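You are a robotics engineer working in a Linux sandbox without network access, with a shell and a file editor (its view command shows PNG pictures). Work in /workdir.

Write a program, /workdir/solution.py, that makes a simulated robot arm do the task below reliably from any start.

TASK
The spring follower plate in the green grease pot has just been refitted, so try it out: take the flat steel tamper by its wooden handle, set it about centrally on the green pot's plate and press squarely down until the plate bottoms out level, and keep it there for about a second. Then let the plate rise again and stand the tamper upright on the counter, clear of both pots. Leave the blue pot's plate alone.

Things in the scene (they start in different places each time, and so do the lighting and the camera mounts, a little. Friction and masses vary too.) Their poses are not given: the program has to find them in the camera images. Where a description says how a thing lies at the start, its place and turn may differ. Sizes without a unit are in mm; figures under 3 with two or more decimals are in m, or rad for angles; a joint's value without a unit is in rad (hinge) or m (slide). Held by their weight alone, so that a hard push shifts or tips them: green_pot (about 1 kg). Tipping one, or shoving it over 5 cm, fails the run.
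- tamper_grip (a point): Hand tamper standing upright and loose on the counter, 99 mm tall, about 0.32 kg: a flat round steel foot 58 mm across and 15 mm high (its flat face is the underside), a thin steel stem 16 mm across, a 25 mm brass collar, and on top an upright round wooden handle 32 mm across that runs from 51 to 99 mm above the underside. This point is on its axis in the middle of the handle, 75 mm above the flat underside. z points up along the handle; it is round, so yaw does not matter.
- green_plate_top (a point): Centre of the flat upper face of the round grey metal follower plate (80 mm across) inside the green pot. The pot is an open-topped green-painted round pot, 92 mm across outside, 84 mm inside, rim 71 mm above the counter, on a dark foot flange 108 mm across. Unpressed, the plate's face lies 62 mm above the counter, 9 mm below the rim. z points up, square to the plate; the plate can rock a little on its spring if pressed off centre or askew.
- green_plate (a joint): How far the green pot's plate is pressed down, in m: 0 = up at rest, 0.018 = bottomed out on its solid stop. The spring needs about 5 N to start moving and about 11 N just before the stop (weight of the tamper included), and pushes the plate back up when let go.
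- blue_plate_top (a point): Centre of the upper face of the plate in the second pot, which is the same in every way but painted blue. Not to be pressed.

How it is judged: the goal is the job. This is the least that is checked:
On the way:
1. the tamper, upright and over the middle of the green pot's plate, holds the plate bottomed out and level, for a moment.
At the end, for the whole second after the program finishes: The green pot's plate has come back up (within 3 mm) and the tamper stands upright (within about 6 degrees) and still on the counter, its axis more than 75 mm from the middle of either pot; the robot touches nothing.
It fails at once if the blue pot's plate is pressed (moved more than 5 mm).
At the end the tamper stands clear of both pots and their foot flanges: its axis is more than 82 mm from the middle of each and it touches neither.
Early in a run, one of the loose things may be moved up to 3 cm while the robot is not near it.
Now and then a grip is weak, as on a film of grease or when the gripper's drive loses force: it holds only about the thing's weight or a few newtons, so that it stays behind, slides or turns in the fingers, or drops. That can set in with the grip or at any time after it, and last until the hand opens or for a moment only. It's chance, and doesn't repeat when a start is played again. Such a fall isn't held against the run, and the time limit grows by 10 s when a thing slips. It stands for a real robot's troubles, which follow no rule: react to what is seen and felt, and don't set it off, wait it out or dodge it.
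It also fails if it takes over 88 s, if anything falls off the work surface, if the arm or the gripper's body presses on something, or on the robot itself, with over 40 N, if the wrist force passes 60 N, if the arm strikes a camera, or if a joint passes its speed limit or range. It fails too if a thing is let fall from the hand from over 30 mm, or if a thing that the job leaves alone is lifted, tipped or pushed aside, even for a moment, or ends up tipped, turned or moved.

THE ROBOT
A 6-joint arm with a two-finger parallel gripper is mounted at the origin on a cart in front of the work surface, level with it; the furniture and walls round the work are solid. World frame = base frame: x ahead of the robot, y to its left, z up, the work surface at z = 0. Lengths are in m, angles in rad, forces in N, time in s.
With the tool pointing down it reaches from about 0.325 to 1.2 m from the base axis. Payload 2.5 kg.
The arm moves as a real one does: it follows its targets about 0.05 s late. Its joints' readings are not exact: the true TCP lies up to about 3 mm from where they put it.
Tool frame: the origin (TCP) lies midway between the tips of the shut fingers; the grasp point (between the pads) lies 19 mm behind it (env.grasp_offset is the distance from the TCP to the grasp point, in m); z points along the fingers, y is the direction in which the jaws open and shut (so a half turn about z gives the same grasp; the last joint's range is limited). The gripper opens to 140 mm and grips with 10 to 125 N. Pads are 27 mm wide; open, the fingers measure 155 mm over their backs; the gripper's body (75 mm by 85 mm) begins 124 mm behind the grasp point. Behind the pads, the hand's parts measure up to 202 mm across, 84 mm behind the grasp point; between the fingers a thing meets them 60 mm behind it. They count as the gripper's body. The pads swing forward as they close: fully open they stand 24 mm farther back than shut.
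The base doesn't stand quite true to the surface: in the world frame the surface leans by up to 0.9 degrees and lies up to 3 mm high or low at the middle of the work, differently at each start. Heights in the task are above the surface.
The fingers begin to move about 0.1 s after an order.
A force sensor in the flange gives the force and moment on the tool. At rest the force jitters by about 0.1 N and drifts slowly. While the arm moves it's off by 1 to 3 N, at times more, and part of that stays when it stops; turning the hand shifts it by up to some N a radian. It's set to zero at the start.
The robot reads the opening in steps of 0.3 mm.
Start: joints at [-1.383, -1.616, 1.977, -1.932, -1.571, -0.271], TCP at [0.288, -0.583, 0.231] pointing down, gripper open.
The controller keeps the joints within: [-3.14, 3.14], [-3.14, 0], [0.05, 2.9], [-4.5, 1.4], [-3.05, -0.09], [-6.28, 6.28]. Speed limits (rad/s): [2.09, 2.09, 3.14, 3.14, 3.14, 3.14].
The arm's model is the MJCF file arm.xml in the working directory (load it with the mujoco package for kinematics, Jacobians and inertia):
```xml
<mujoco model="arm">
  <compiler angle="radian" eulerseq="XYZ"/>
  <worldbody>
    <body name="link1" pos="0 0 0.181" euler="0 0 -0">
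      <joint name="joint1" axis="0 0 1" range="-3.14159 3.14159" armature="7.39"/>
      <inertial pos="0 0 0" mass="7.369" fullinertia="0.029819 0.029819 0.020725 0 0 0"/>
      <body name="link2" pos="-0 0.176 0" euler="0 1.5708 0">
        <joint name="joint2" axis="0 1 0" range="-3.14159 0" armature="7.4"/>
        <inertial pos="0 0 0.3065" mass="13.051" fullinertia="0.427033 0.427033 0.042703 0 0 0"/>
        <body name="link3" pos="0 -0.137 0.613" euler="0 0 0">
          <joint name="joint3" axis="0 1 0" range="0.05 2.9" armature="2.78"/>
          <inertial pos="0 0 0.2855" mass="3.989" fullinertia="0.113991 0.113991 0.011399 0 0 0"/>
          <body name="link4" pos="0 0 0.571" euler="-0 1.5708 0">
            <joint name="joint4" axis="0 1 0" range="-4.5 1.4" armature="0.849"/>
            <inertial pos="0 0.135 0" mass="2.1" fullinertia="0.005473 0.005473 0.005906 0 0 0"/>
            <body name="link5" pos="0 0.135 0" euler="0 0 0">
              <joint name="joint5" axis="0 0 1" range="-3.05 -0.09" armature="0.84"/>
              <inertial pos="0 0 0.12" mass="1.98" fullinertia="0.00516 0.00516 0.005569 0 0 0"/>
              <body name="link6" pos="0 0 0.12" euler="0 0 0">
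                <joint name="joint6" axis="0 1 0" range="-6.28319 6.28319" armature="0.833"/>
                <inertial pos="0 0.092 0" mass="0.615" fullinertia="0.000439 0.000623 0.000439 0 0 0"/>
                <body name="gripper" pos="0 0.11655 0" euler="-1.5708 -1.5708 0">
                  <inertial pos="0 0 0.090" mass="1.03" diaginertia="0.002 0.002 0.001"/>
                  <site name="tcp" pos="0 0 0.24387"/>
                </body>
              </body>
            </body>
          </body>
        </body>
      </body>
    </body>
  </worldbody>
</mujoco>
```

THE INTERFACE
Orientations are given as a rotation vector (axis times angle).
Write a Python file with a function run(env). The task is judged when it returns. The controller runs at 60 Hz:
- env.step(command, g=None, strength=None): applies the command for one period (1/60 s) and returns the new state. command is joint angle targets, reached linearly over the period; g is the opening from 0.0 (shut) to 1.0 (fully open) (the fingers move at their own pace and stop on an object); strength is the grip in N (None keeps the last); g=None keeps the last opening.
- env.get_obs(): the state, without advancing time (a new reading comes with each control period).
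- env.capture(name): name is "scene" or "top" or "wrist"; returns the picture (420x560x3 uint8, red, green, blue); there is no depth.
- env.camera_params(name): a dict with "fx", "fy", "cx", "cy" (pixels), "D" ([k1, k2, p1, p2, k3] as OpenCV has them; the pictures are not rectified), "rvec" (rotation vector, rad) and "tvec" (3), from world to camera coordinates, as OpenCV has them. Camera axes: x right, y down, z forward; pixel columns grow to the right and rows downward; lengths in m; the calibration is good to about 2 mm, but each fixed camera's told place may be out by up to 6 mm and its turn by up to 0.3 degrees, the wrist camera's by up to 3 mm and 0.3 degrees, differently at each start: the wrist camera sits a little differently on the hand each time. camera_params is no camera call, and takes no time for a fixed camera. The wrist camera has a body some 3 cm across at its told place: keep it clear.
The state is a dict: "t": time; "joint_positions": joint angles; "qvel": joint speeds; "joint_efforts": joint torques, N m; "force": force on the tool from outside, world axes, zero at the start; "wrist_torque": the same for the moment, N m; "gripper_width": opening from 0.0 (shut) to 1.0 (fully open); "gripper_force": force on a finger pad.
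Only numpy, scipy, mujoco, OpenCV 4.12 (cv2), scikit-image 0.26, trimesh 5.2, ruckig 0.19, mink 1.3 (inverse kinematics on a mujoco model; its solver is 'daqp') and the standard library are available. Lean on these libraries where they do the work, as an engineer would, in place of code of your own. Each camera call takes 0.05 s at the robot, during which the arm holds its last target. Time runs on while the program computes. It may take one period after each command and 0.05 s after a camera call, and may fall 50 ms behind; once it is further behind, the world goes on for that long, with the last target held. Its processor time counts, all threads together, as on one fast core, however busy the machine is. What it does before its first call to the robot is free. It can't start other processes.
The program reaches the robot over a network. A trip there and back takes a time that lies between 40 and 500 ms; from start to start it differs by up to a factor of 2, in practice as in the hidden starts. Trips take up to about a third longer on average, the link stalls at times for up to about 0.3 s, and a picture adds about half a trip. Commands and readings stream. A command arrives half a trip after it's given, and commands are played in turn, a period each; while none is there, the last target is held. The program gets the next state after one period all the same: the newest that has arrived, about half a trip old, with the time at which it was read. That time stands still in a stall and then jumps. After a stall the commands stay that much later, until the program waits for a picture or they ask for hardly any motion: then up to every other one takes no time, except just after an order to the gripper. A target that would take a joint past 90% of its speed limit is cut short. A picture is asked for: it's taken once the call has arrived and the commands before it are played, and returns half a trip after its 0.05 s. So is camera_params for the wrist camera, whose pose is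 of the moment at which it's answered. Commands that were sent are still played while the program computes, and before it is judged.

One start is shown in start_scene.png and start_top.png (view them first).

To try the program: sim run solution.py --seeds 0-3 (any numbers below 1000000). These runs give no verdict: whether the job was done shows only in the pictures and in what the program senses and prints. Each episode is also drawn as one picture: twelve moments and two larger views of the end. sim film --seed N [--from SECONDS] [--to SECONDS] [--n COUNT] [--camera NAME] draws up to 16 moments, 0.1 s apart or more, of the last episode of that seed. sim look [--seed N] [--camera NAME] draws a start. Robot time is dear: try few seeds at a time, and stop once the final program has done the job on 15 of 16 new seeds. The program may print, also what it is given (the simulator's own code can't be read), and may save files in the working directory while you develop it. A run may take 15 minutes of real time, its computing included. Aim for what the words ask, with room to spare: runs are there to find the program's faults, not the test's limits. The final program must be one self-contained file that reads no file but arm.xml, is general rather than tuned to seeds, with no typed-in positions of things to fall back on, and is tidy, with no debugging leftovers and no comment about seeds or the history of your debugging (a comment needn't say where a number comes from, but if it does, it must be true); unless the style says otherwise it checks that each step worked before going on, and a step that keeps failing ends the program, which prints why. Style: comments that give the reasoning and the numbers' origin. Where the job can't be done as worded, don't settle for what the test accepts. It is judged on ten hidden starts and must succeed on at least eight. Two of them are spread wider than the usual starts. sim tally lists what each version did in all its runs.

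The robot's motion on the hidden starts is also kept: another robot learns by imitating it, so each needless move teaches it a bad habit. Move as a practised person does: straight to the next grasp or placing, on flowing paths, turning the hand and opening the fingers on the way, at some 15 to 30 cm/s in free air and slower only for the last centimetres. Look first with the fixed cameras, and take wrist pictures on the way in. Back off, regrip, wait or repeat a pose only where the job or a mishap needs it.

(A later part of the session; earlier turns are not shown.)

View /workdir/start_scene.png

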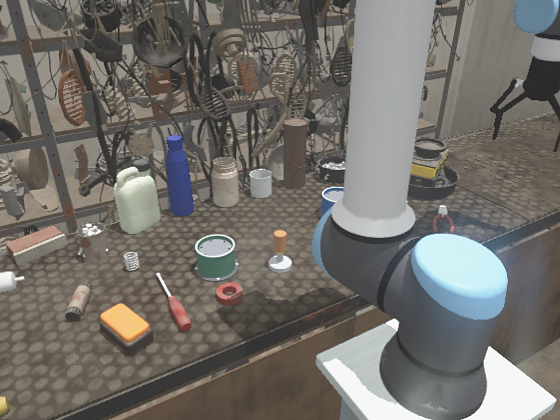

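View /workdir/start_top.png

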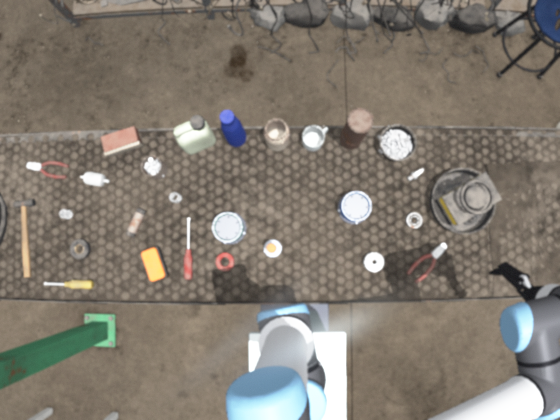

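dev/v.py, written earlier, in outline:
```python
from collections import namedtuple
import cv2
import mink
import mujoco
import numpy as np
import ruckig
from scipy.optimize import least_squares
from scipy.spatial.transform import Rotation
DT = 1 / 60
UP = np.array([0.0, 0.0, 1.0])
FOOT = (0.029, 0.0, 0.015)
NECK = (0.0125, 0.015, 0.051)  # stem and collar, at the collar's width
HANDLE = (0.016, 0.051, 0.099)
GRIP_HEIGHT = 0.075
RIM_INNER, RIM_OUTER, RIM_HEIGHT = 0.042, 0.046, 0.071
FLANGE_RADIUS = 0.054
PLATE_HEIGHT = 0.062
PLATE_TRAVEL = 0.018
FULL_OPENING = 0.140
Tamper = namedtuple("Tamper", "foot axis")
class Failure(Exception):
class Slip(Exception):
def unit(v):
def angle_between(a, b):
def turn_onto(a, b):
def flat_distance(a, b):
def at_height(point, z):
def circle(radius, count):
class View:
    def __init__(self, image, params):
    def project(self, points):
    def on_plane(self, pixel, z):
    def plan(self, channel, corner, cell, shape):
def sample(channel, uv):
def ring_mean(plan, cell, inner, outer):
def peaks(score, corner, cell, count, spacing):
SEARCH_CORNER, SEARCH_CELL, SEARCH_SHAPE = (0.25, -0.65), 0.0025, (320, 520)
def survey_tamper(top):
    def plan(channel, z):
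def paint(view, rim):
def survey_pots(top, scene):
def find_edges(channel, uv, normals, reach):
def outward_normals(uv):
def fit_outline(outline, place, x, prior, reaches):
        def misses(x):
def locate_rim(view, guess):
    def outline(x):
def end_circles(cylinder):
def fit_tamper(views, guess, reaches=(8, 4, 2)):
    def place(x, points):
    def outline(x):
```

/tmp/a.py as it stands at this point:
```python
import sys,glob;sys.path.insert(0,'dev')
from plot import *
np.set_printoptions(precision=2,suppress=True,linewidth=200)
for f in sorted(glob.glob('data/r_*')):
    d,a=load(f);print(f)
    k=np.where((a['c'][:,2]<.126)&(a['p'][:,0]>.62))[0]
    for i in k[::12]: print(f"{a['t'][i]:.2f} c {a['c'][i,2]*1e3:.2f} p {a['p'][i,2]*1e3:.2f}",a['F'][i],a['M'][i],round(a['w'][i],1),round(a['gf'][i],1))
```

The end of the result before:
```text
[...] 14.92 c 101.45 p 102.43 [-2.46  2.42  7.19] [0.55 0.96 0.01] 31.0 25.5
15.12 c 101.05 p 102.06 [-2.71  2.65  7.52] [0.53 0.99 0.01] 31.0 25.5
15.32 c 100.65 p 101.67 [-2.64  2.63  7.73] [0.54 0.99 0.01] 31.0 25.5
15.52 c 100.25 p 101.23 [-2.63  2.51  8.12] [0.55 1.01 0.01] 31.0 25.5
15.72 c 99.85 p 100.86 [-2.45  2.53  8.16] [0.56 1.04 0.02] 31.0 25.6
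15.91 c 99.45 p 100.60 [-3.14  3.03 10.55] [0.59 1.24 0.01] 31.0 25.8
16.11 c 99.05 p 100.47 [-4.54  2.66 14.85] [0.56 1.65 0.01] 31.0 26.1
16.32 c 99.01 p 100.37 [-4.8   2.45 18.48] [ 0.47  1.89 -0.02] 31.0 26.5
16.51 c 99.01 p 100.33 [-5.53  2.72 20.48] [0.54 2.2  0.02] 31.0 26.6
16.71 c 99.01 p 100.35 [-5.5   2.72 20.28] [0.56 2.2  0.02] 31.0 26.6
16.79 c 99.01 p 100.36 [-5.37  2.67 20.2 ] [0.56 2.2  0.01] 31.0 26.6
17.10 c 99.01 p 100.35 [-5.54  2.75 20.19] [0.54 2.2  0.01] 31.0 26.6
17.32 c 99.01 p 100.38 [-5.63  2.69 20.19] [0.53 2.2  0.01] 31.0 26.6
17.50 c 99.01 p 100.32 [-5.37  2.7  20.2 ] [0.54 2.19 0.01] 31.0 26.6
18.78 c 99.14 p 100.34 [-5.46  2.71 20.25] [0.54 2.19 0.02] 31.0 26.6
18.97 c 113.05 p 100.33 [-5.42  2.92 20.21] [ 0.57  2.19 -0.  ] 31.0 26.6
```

```bash
cd /workdir; python dev/plot.py $(ls data/r_* | head -1)
```

View /tmp/plot.png

View /tmp/pics.png

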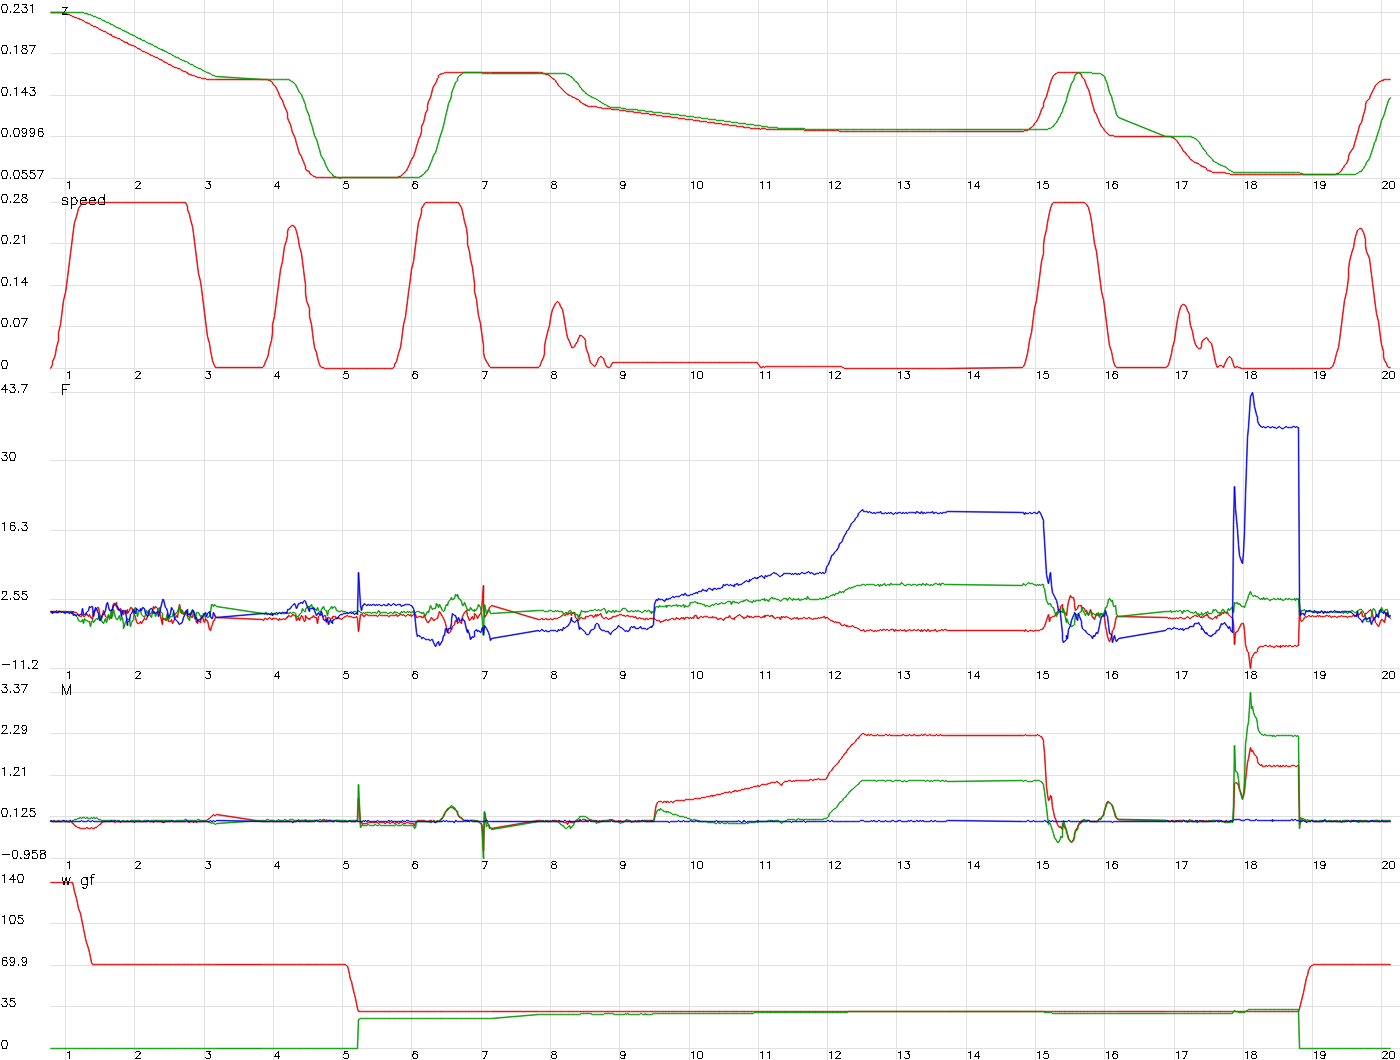

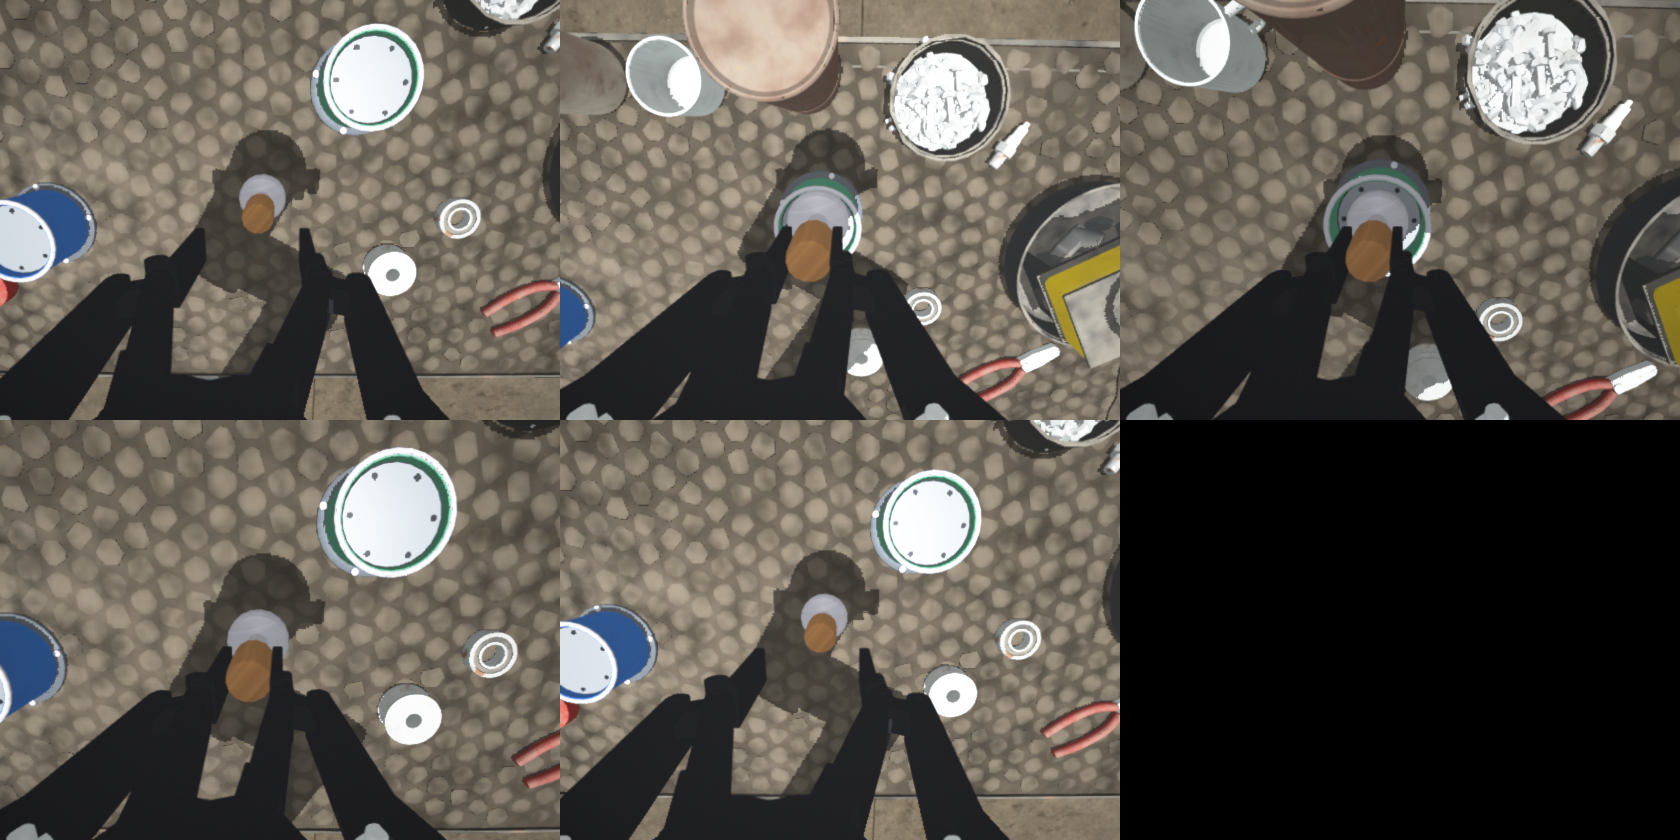

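```bash
cd /workdir; mkdir -p data/top; for s in $(seq 10 49); do f=$(sim look --seed $s --camera top | awk '{print $2}'); mv $f data/top/$s.png; done; for i in 0 1 2 3 4 5 6 7; do cp pics/look_$((10+i)).png data/top/0$((i+1)).png; done
cat dev/p1_head.py dev/p2_vision.py > dev/v.py; cat > /tmp/a.py <<'E'
import sys;sys.path.insert(0,'dev')
from v import *
import pickle,glob
np.set_printoptions(precision=2,suppress=True,linewidth=200)
c=pickle.load(open(sorted(glob.glob('data/start*'))[0],'rb'))['top'][1]
ims=[]
for f in sorted(glob.glob('data/top/*')):
    im=cv2.imread(f);v=View(im[...,::-1].copy(),c);T=survey_tamper(v);P=survey_pots(v,v)
    o=[]
    for k,(s,p) in enumerate(P):
        uv=v.project(p+np.array([circle(r,48) for r in (.038,.040,.042,.044)]))
        o.append(f"{s:4.0f} gr{sample(v.green-v.red,uv).mean():5.1f} bg{sample(v.blue-v.green,uv).mean():5.1f}")
        cv2.putText(im,str(k),np.int32(v.project(p))+[-5,5],0,.5,(0,0,255),2)
    cv2.circle(im,np.int32(v.project(T.foot)),14,(0,255,0))
    print(f[-6:-4],' | '.join(o),T.foot[:2],np.sort([flat_distance(T.foot,p) for s,p in P])[:1]);ims.append(im[115:305,160:440])
cv2.imwrite('/tmp/a.png',np.vstack([np.hstack(ims[i:i+6]) for i in range(0,48,6)]))
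E
python /tmp/a.py
```

View /tmp/a.png

```text
01   91 gr  8.4 bg -1.8 |   85 gr -1.7 bg -4.1 |   83 gr  8.6 bg 11.1 |   14 gr-29.3 bg-19.4 [0.45 0.17] [0.25]
02   99 gr  5.2 bg  0.3 |   89 gr  5.1 bg 10.1 |   71 gr -1.3 bg -1.9 |   16 gr-28.5 bg-17.3 [0.48 0.09] [0.18]
03   92 gr  2.3 bg 11.6 |   92 gr  5.3 bg  4.8 |   86 gr -0.8 bg  1.7 |   12 gr-26.4 bg-13.4 [ 0.52 -0.1 ] [0.17]
04  101 gr  0.2 bg -0.6 |   95 gr  5.7 bg  3.4 |   87 gr  5.6 bg 10.8 |   17 gr-18.1 bg-14.2 [0.42 0.05] [0.2]
05   97 gr  3.0 bg  3.5 |   92 gr  1.1 bg 13.7 |   92 gr -2.9 bg -2.1 |   12 gr-17.1 bg-12.4 [ 0.41 -0.05] [0.12]
06   91 gr  4.5 bg  4.7 |   89 gr  2.3 bg 13.5 |   81 gr -0.4 bg  2.7 |   12 gr-10.1 bg -9.3 [ 0.4  -0.09] [0.18]
07   91 gr  8.1 bg  1.5 |   90 gr -0.2 bg  0.1 |   83 gr  7.1 bg 10.5 |   22 gr-19.5 bg-13.5 [ 0.48 -0.1 ] [0.19]
08  108 gr  4.5 bg  0.7 |   95 gr -4.1 bg -4.5 |   93 gr  3.1 bg  7.1 |   11 gr-18.9 bg-14.3 [ 0.38 -0.15] [0.14]
10   95 gr  5.3 bg 12.8 |   94 gr -2.3 bg -0.2 |   76 gr  8.6 bg  4.8 |    9 gr-17.7 bg-13.2 [0.53 0.16] [0.11]
11   81 gr  7.0 bg  2.8 |   81 gr  6.5 bg 12.0 |   75 gr -1.1 bg  0.4 |   13 gr-28.1 bg-15.6 [ 0.5 -0.1] [0.12]
12  106 gr  8.7 bg  0.0 |   93 gr  8.0 bg  8.1 |   90 gr  0.5 bg  0.7 |   11 gr-16.2 bg-13.1 [ 0.48 -0.04] [0.21]
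13   87 gr 10.5 bg  9.0 |   86 gr 11.0 bg -0.5 |   79 gr  1.2 bg -0.2 |   12 gr-15.1 bg-12.8 [ 0.48 -0.05] [0.16]
14   91 gr -2.2 bg -0.7 |   91 gr  4.6 bg  3.3 |   82 gr  4.6 bg 12.5 |   13 gr-19.9 bg-14.3 [0.47 0.17] [0.11]
15   87 gr  6.0 bg  0.1 |   85 gr  4.4 bg  8.2 |   81 gr -1.0 bg -1.6 |   15 gr-16.9 bg-13.2 [0.41 0.05] [0.16]
16  103 gr 11.2 bg -1.8 |   98 gr  9.4 bg  7.5 |   92 gr  0.5 bg -1.2 |   12 gr-16.0 bg-13.8 [ 0.5  -0.04] [0.26]
17   90 gr  2.9 bg -0.7 |   86 gr  1.9 bg  7.3 |   76 gr -5.0 bg -5.4 |   14 gr-29.8 bg-18.6 [ 0.43 -0.13] [0.2]
18   95 gr -0.9 bg -1.8 |   92 gr  7.1 bg 10.0 |   86 gr 10.6 bg  1.4 |    9 gr-16.3 bg-14.0 [0.44 0.03] [0.22]
19   95 gr  6.4 bg  0.8 |   94 gr -0.9 bg  0.2 |   83 gr  5.9 bg  9.9 |   11 gr-17.4 bg-13.3 [0.45 0.15] [0.17]
20   84 gr  5.4 bg  9.3 |   80 gr  7.2 bg  2.3 |   55 gr -0.8 bg -1.4 |   32 gr  2.4 bg-11.0 [0.47 0.09] [0.14]
21   96 gr  5.3 bg  9.9 |   96 gr -0.1 bg  1.1 |   83 gr  7.1 bg  3.4 |   12 gr-26.2 bg-14.9 [ 0.46 -0.06] [0.16]
22  109 gr  3.0 bg  7.0 |  101 gr -2.4 bg -0.4 |   95 gr  3.6 bg  1.7 |   15 gr-20.6 bg-13.6 [ 0.39 -0.07] [0.12]
23   93 gr  3.3 bg 15.3 |   84 gr  5.4 bg  3.0 |   54 gr -2.7 bg -2.5 |   15 gr-12.0 bg-13.1 [0.54 0.03] [0.13]
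24   99 gr  4.4 bg 12.3 |   93 gr  4.9 bg  3.2 |   83 gr -1.0 bg  1.4 |   20 gr-17.4 bg-11.2 [ 0.54 -0.01] [0.14]
25   63 gr  3.3 bg 15.1 |   51 gr  6.4 bg  3.3 |   40 gr -1.6 bg -0.6 |   10 gr -9.2 bg -9.6 [0.46 0.14] [0.14]
26   89 gr  1.3 bg  2.1 |   78 gr 10.3 bg  4.1 |   74 gr  8.0 bg 12.4 |   11 gr -8.4 bg -9.6 [0.45 0.09] [0.2]
27   98 gr 10.9 bg  0.8 |   89 gr -0.1 bg -1.5 |   85 gr  9.7 bg 10.3 |   12 gr-26.8 bg-16.5 [ 0.55 -0.12] [0.15]
28   98 gr  5.6 bg 12.3 |   95 gr  8.2 bg  5.3 |   81 gr  1.5 bg  4.0 |   16 gr-15.6 bg -9.1 [0.43 0.08] [0.26]
29  100 gr -1.8 bg -1.6 |   95 gr  4.5 bg  8.6 |   81 gr  4.6 bg  2.4 |   12 gr-19.3 bg-15.3 [0.47 0.04] [0.13]
30  100 gr  6.2 bg 11.1 |   82 gr  7.7 bg  3.9 |   76 gr -0.0 bg  2.6 |   10 gr -5.7 bg -4.5 [ 0.47 -0.03] [0.16]
31  111 gr  5.8 bg  7.6 |  110 gr  6.1 bg -0.1 |   81 gr  1.0 bg -2.3 |   13 gr-25.0 bg-16.3 [0.47 0.07] [0.17]
32   94 gr  3.0 bg  3.0 |   91 gr  9.9 bg  3.4 |   76 gr  9.4 bg 12.8 |   16 gr-14.5 bg-10.7 [ 0.44 -0.14] [0.14]
33   92 gr  8.4 bg 12.2 |   88 gr  2.5 bg  3.7 |   86 gr  9.4 bg  4.7 |   20 gr-17.5 bg-12.0 [ 0.45 -0.03] [0.2]
34   91 gr  3.0 bg  6.9 |   84 gr  4.8 bg -0.9 |   75 gr -3.2 bg -3.7 |   12 gr-18.1 bg-13.9 [0.48 0.09] [0.22]
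35   90 gr -0.1 bg -1.2 |   88 gr  6.9 bg  7.4 |   83 gr 10.2 bg  0.8 |   12 gr-26.8 bg-17.2 [0.5  0.04] [0.23]
36   93 gr  7.9 bg  0.7 |   88 gr -2.1 bg -3.4 |   86 gr  7.0 bg  9.4 |   11 gr-17.4 bg-14.3 [ 0.46 -0.11] [0.16]
37  100 gr  0.3 bg -1.3 |   91 gr  7.9 bg  9.9 |   83 gr 10.7 bg  1.5 |   15 gr-27.7 bg-17.5 [0.46 0.05] [0.24]
38   93 gr  9.3 bg  0.9 |   89 gr -0.2 bg  0.4 |   87 gr  8.7 bg 11.4 |   17 gr-17.4 bg-12.8 [0.42 0.  ] [0.27]
39   93 gr -1.3 bg  0.8 |   90 gr  7.1 bg 12.0 |   89 gr  9.3 bg  3.1 |   14 gr-17.5 bg-11.6 [0.46 0.16] [0.21]
40   92 gr  7.5 bg  9.0 |   88 gr  0.6 bg  0.5 |   87 gr  8.8 bg  1.0 |   14 gr-27.0 bg-15.5 [ 0.42 -0.16] [0.14]
41  101 gr  4.2 bg  2.6 |   86 gr  3.3 bg  9.6 |   79 gr -2.1 bg -0.0 |   11 gr-28.6 bg-15.3 [0.48 0.17] [0.13]
42   92 gr  8.0 bg  3.9 |   84 gr  6.0 bg 12.6 |   79 gr  1.3 bg  1.8 |   11 gr-24.6 bg-13.4 [ 0.51 -0.07] [0.11]
43   98 gr  1.7 bg 10.6 |   88 gr -4.3 bg -4.2 |   80 gr  5.2 bg  0.5 |   12 gr-30.4 bg-17.6 [0.45 0.01] [0.17]
44   88 gr  7.9 bg -1.2 |   84 gr  5.9 bg  9.9 |   58 gr -3.2 bg -1.1 |   15 gr -4.8 bg -6.1 [0.49 0.08] [0.15]
45   77 gr  7.8 bg 15.5 |   72 gr  9.4 bg  1.8 |   64 gr -0.2 bg -2.2 |   12 gr-25.7 bg-16.2 [0.47 0.04] [0.17]
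46   93 gr  3.3 bg 11.9 |   89 gr  3.8 bg  3.0 |   88 gr -1.8 bg -2.2 |   14 gr-18.4 bg-14.1 [0.55 0.1 ] [0.11]
47   90 gr  8.7 bg  1.9 |   90 gr  9.2 bg  9.7 |   88 gr  0.6 bg  2.4 |   17 gr-17.7 bg-12.4 [0.4  0.14] [0.16]
48  103 gr  2.2 bg -1.5 |  103 gr  0.7 bg  6.6 |   86 gr -5.0 bg -5.1 |   10 gr-30.7 bg-18.6 [ 0.48 -0.  ] [0.17]
49   94 gr  8.2 bg 10.6 |   89 gr  1.9 bg  2.6 |   87 gr 10.2 bg  2.1 |   10 gr-14.7 bg-11.9 [ 0.42 -0.02] [0.27]
```

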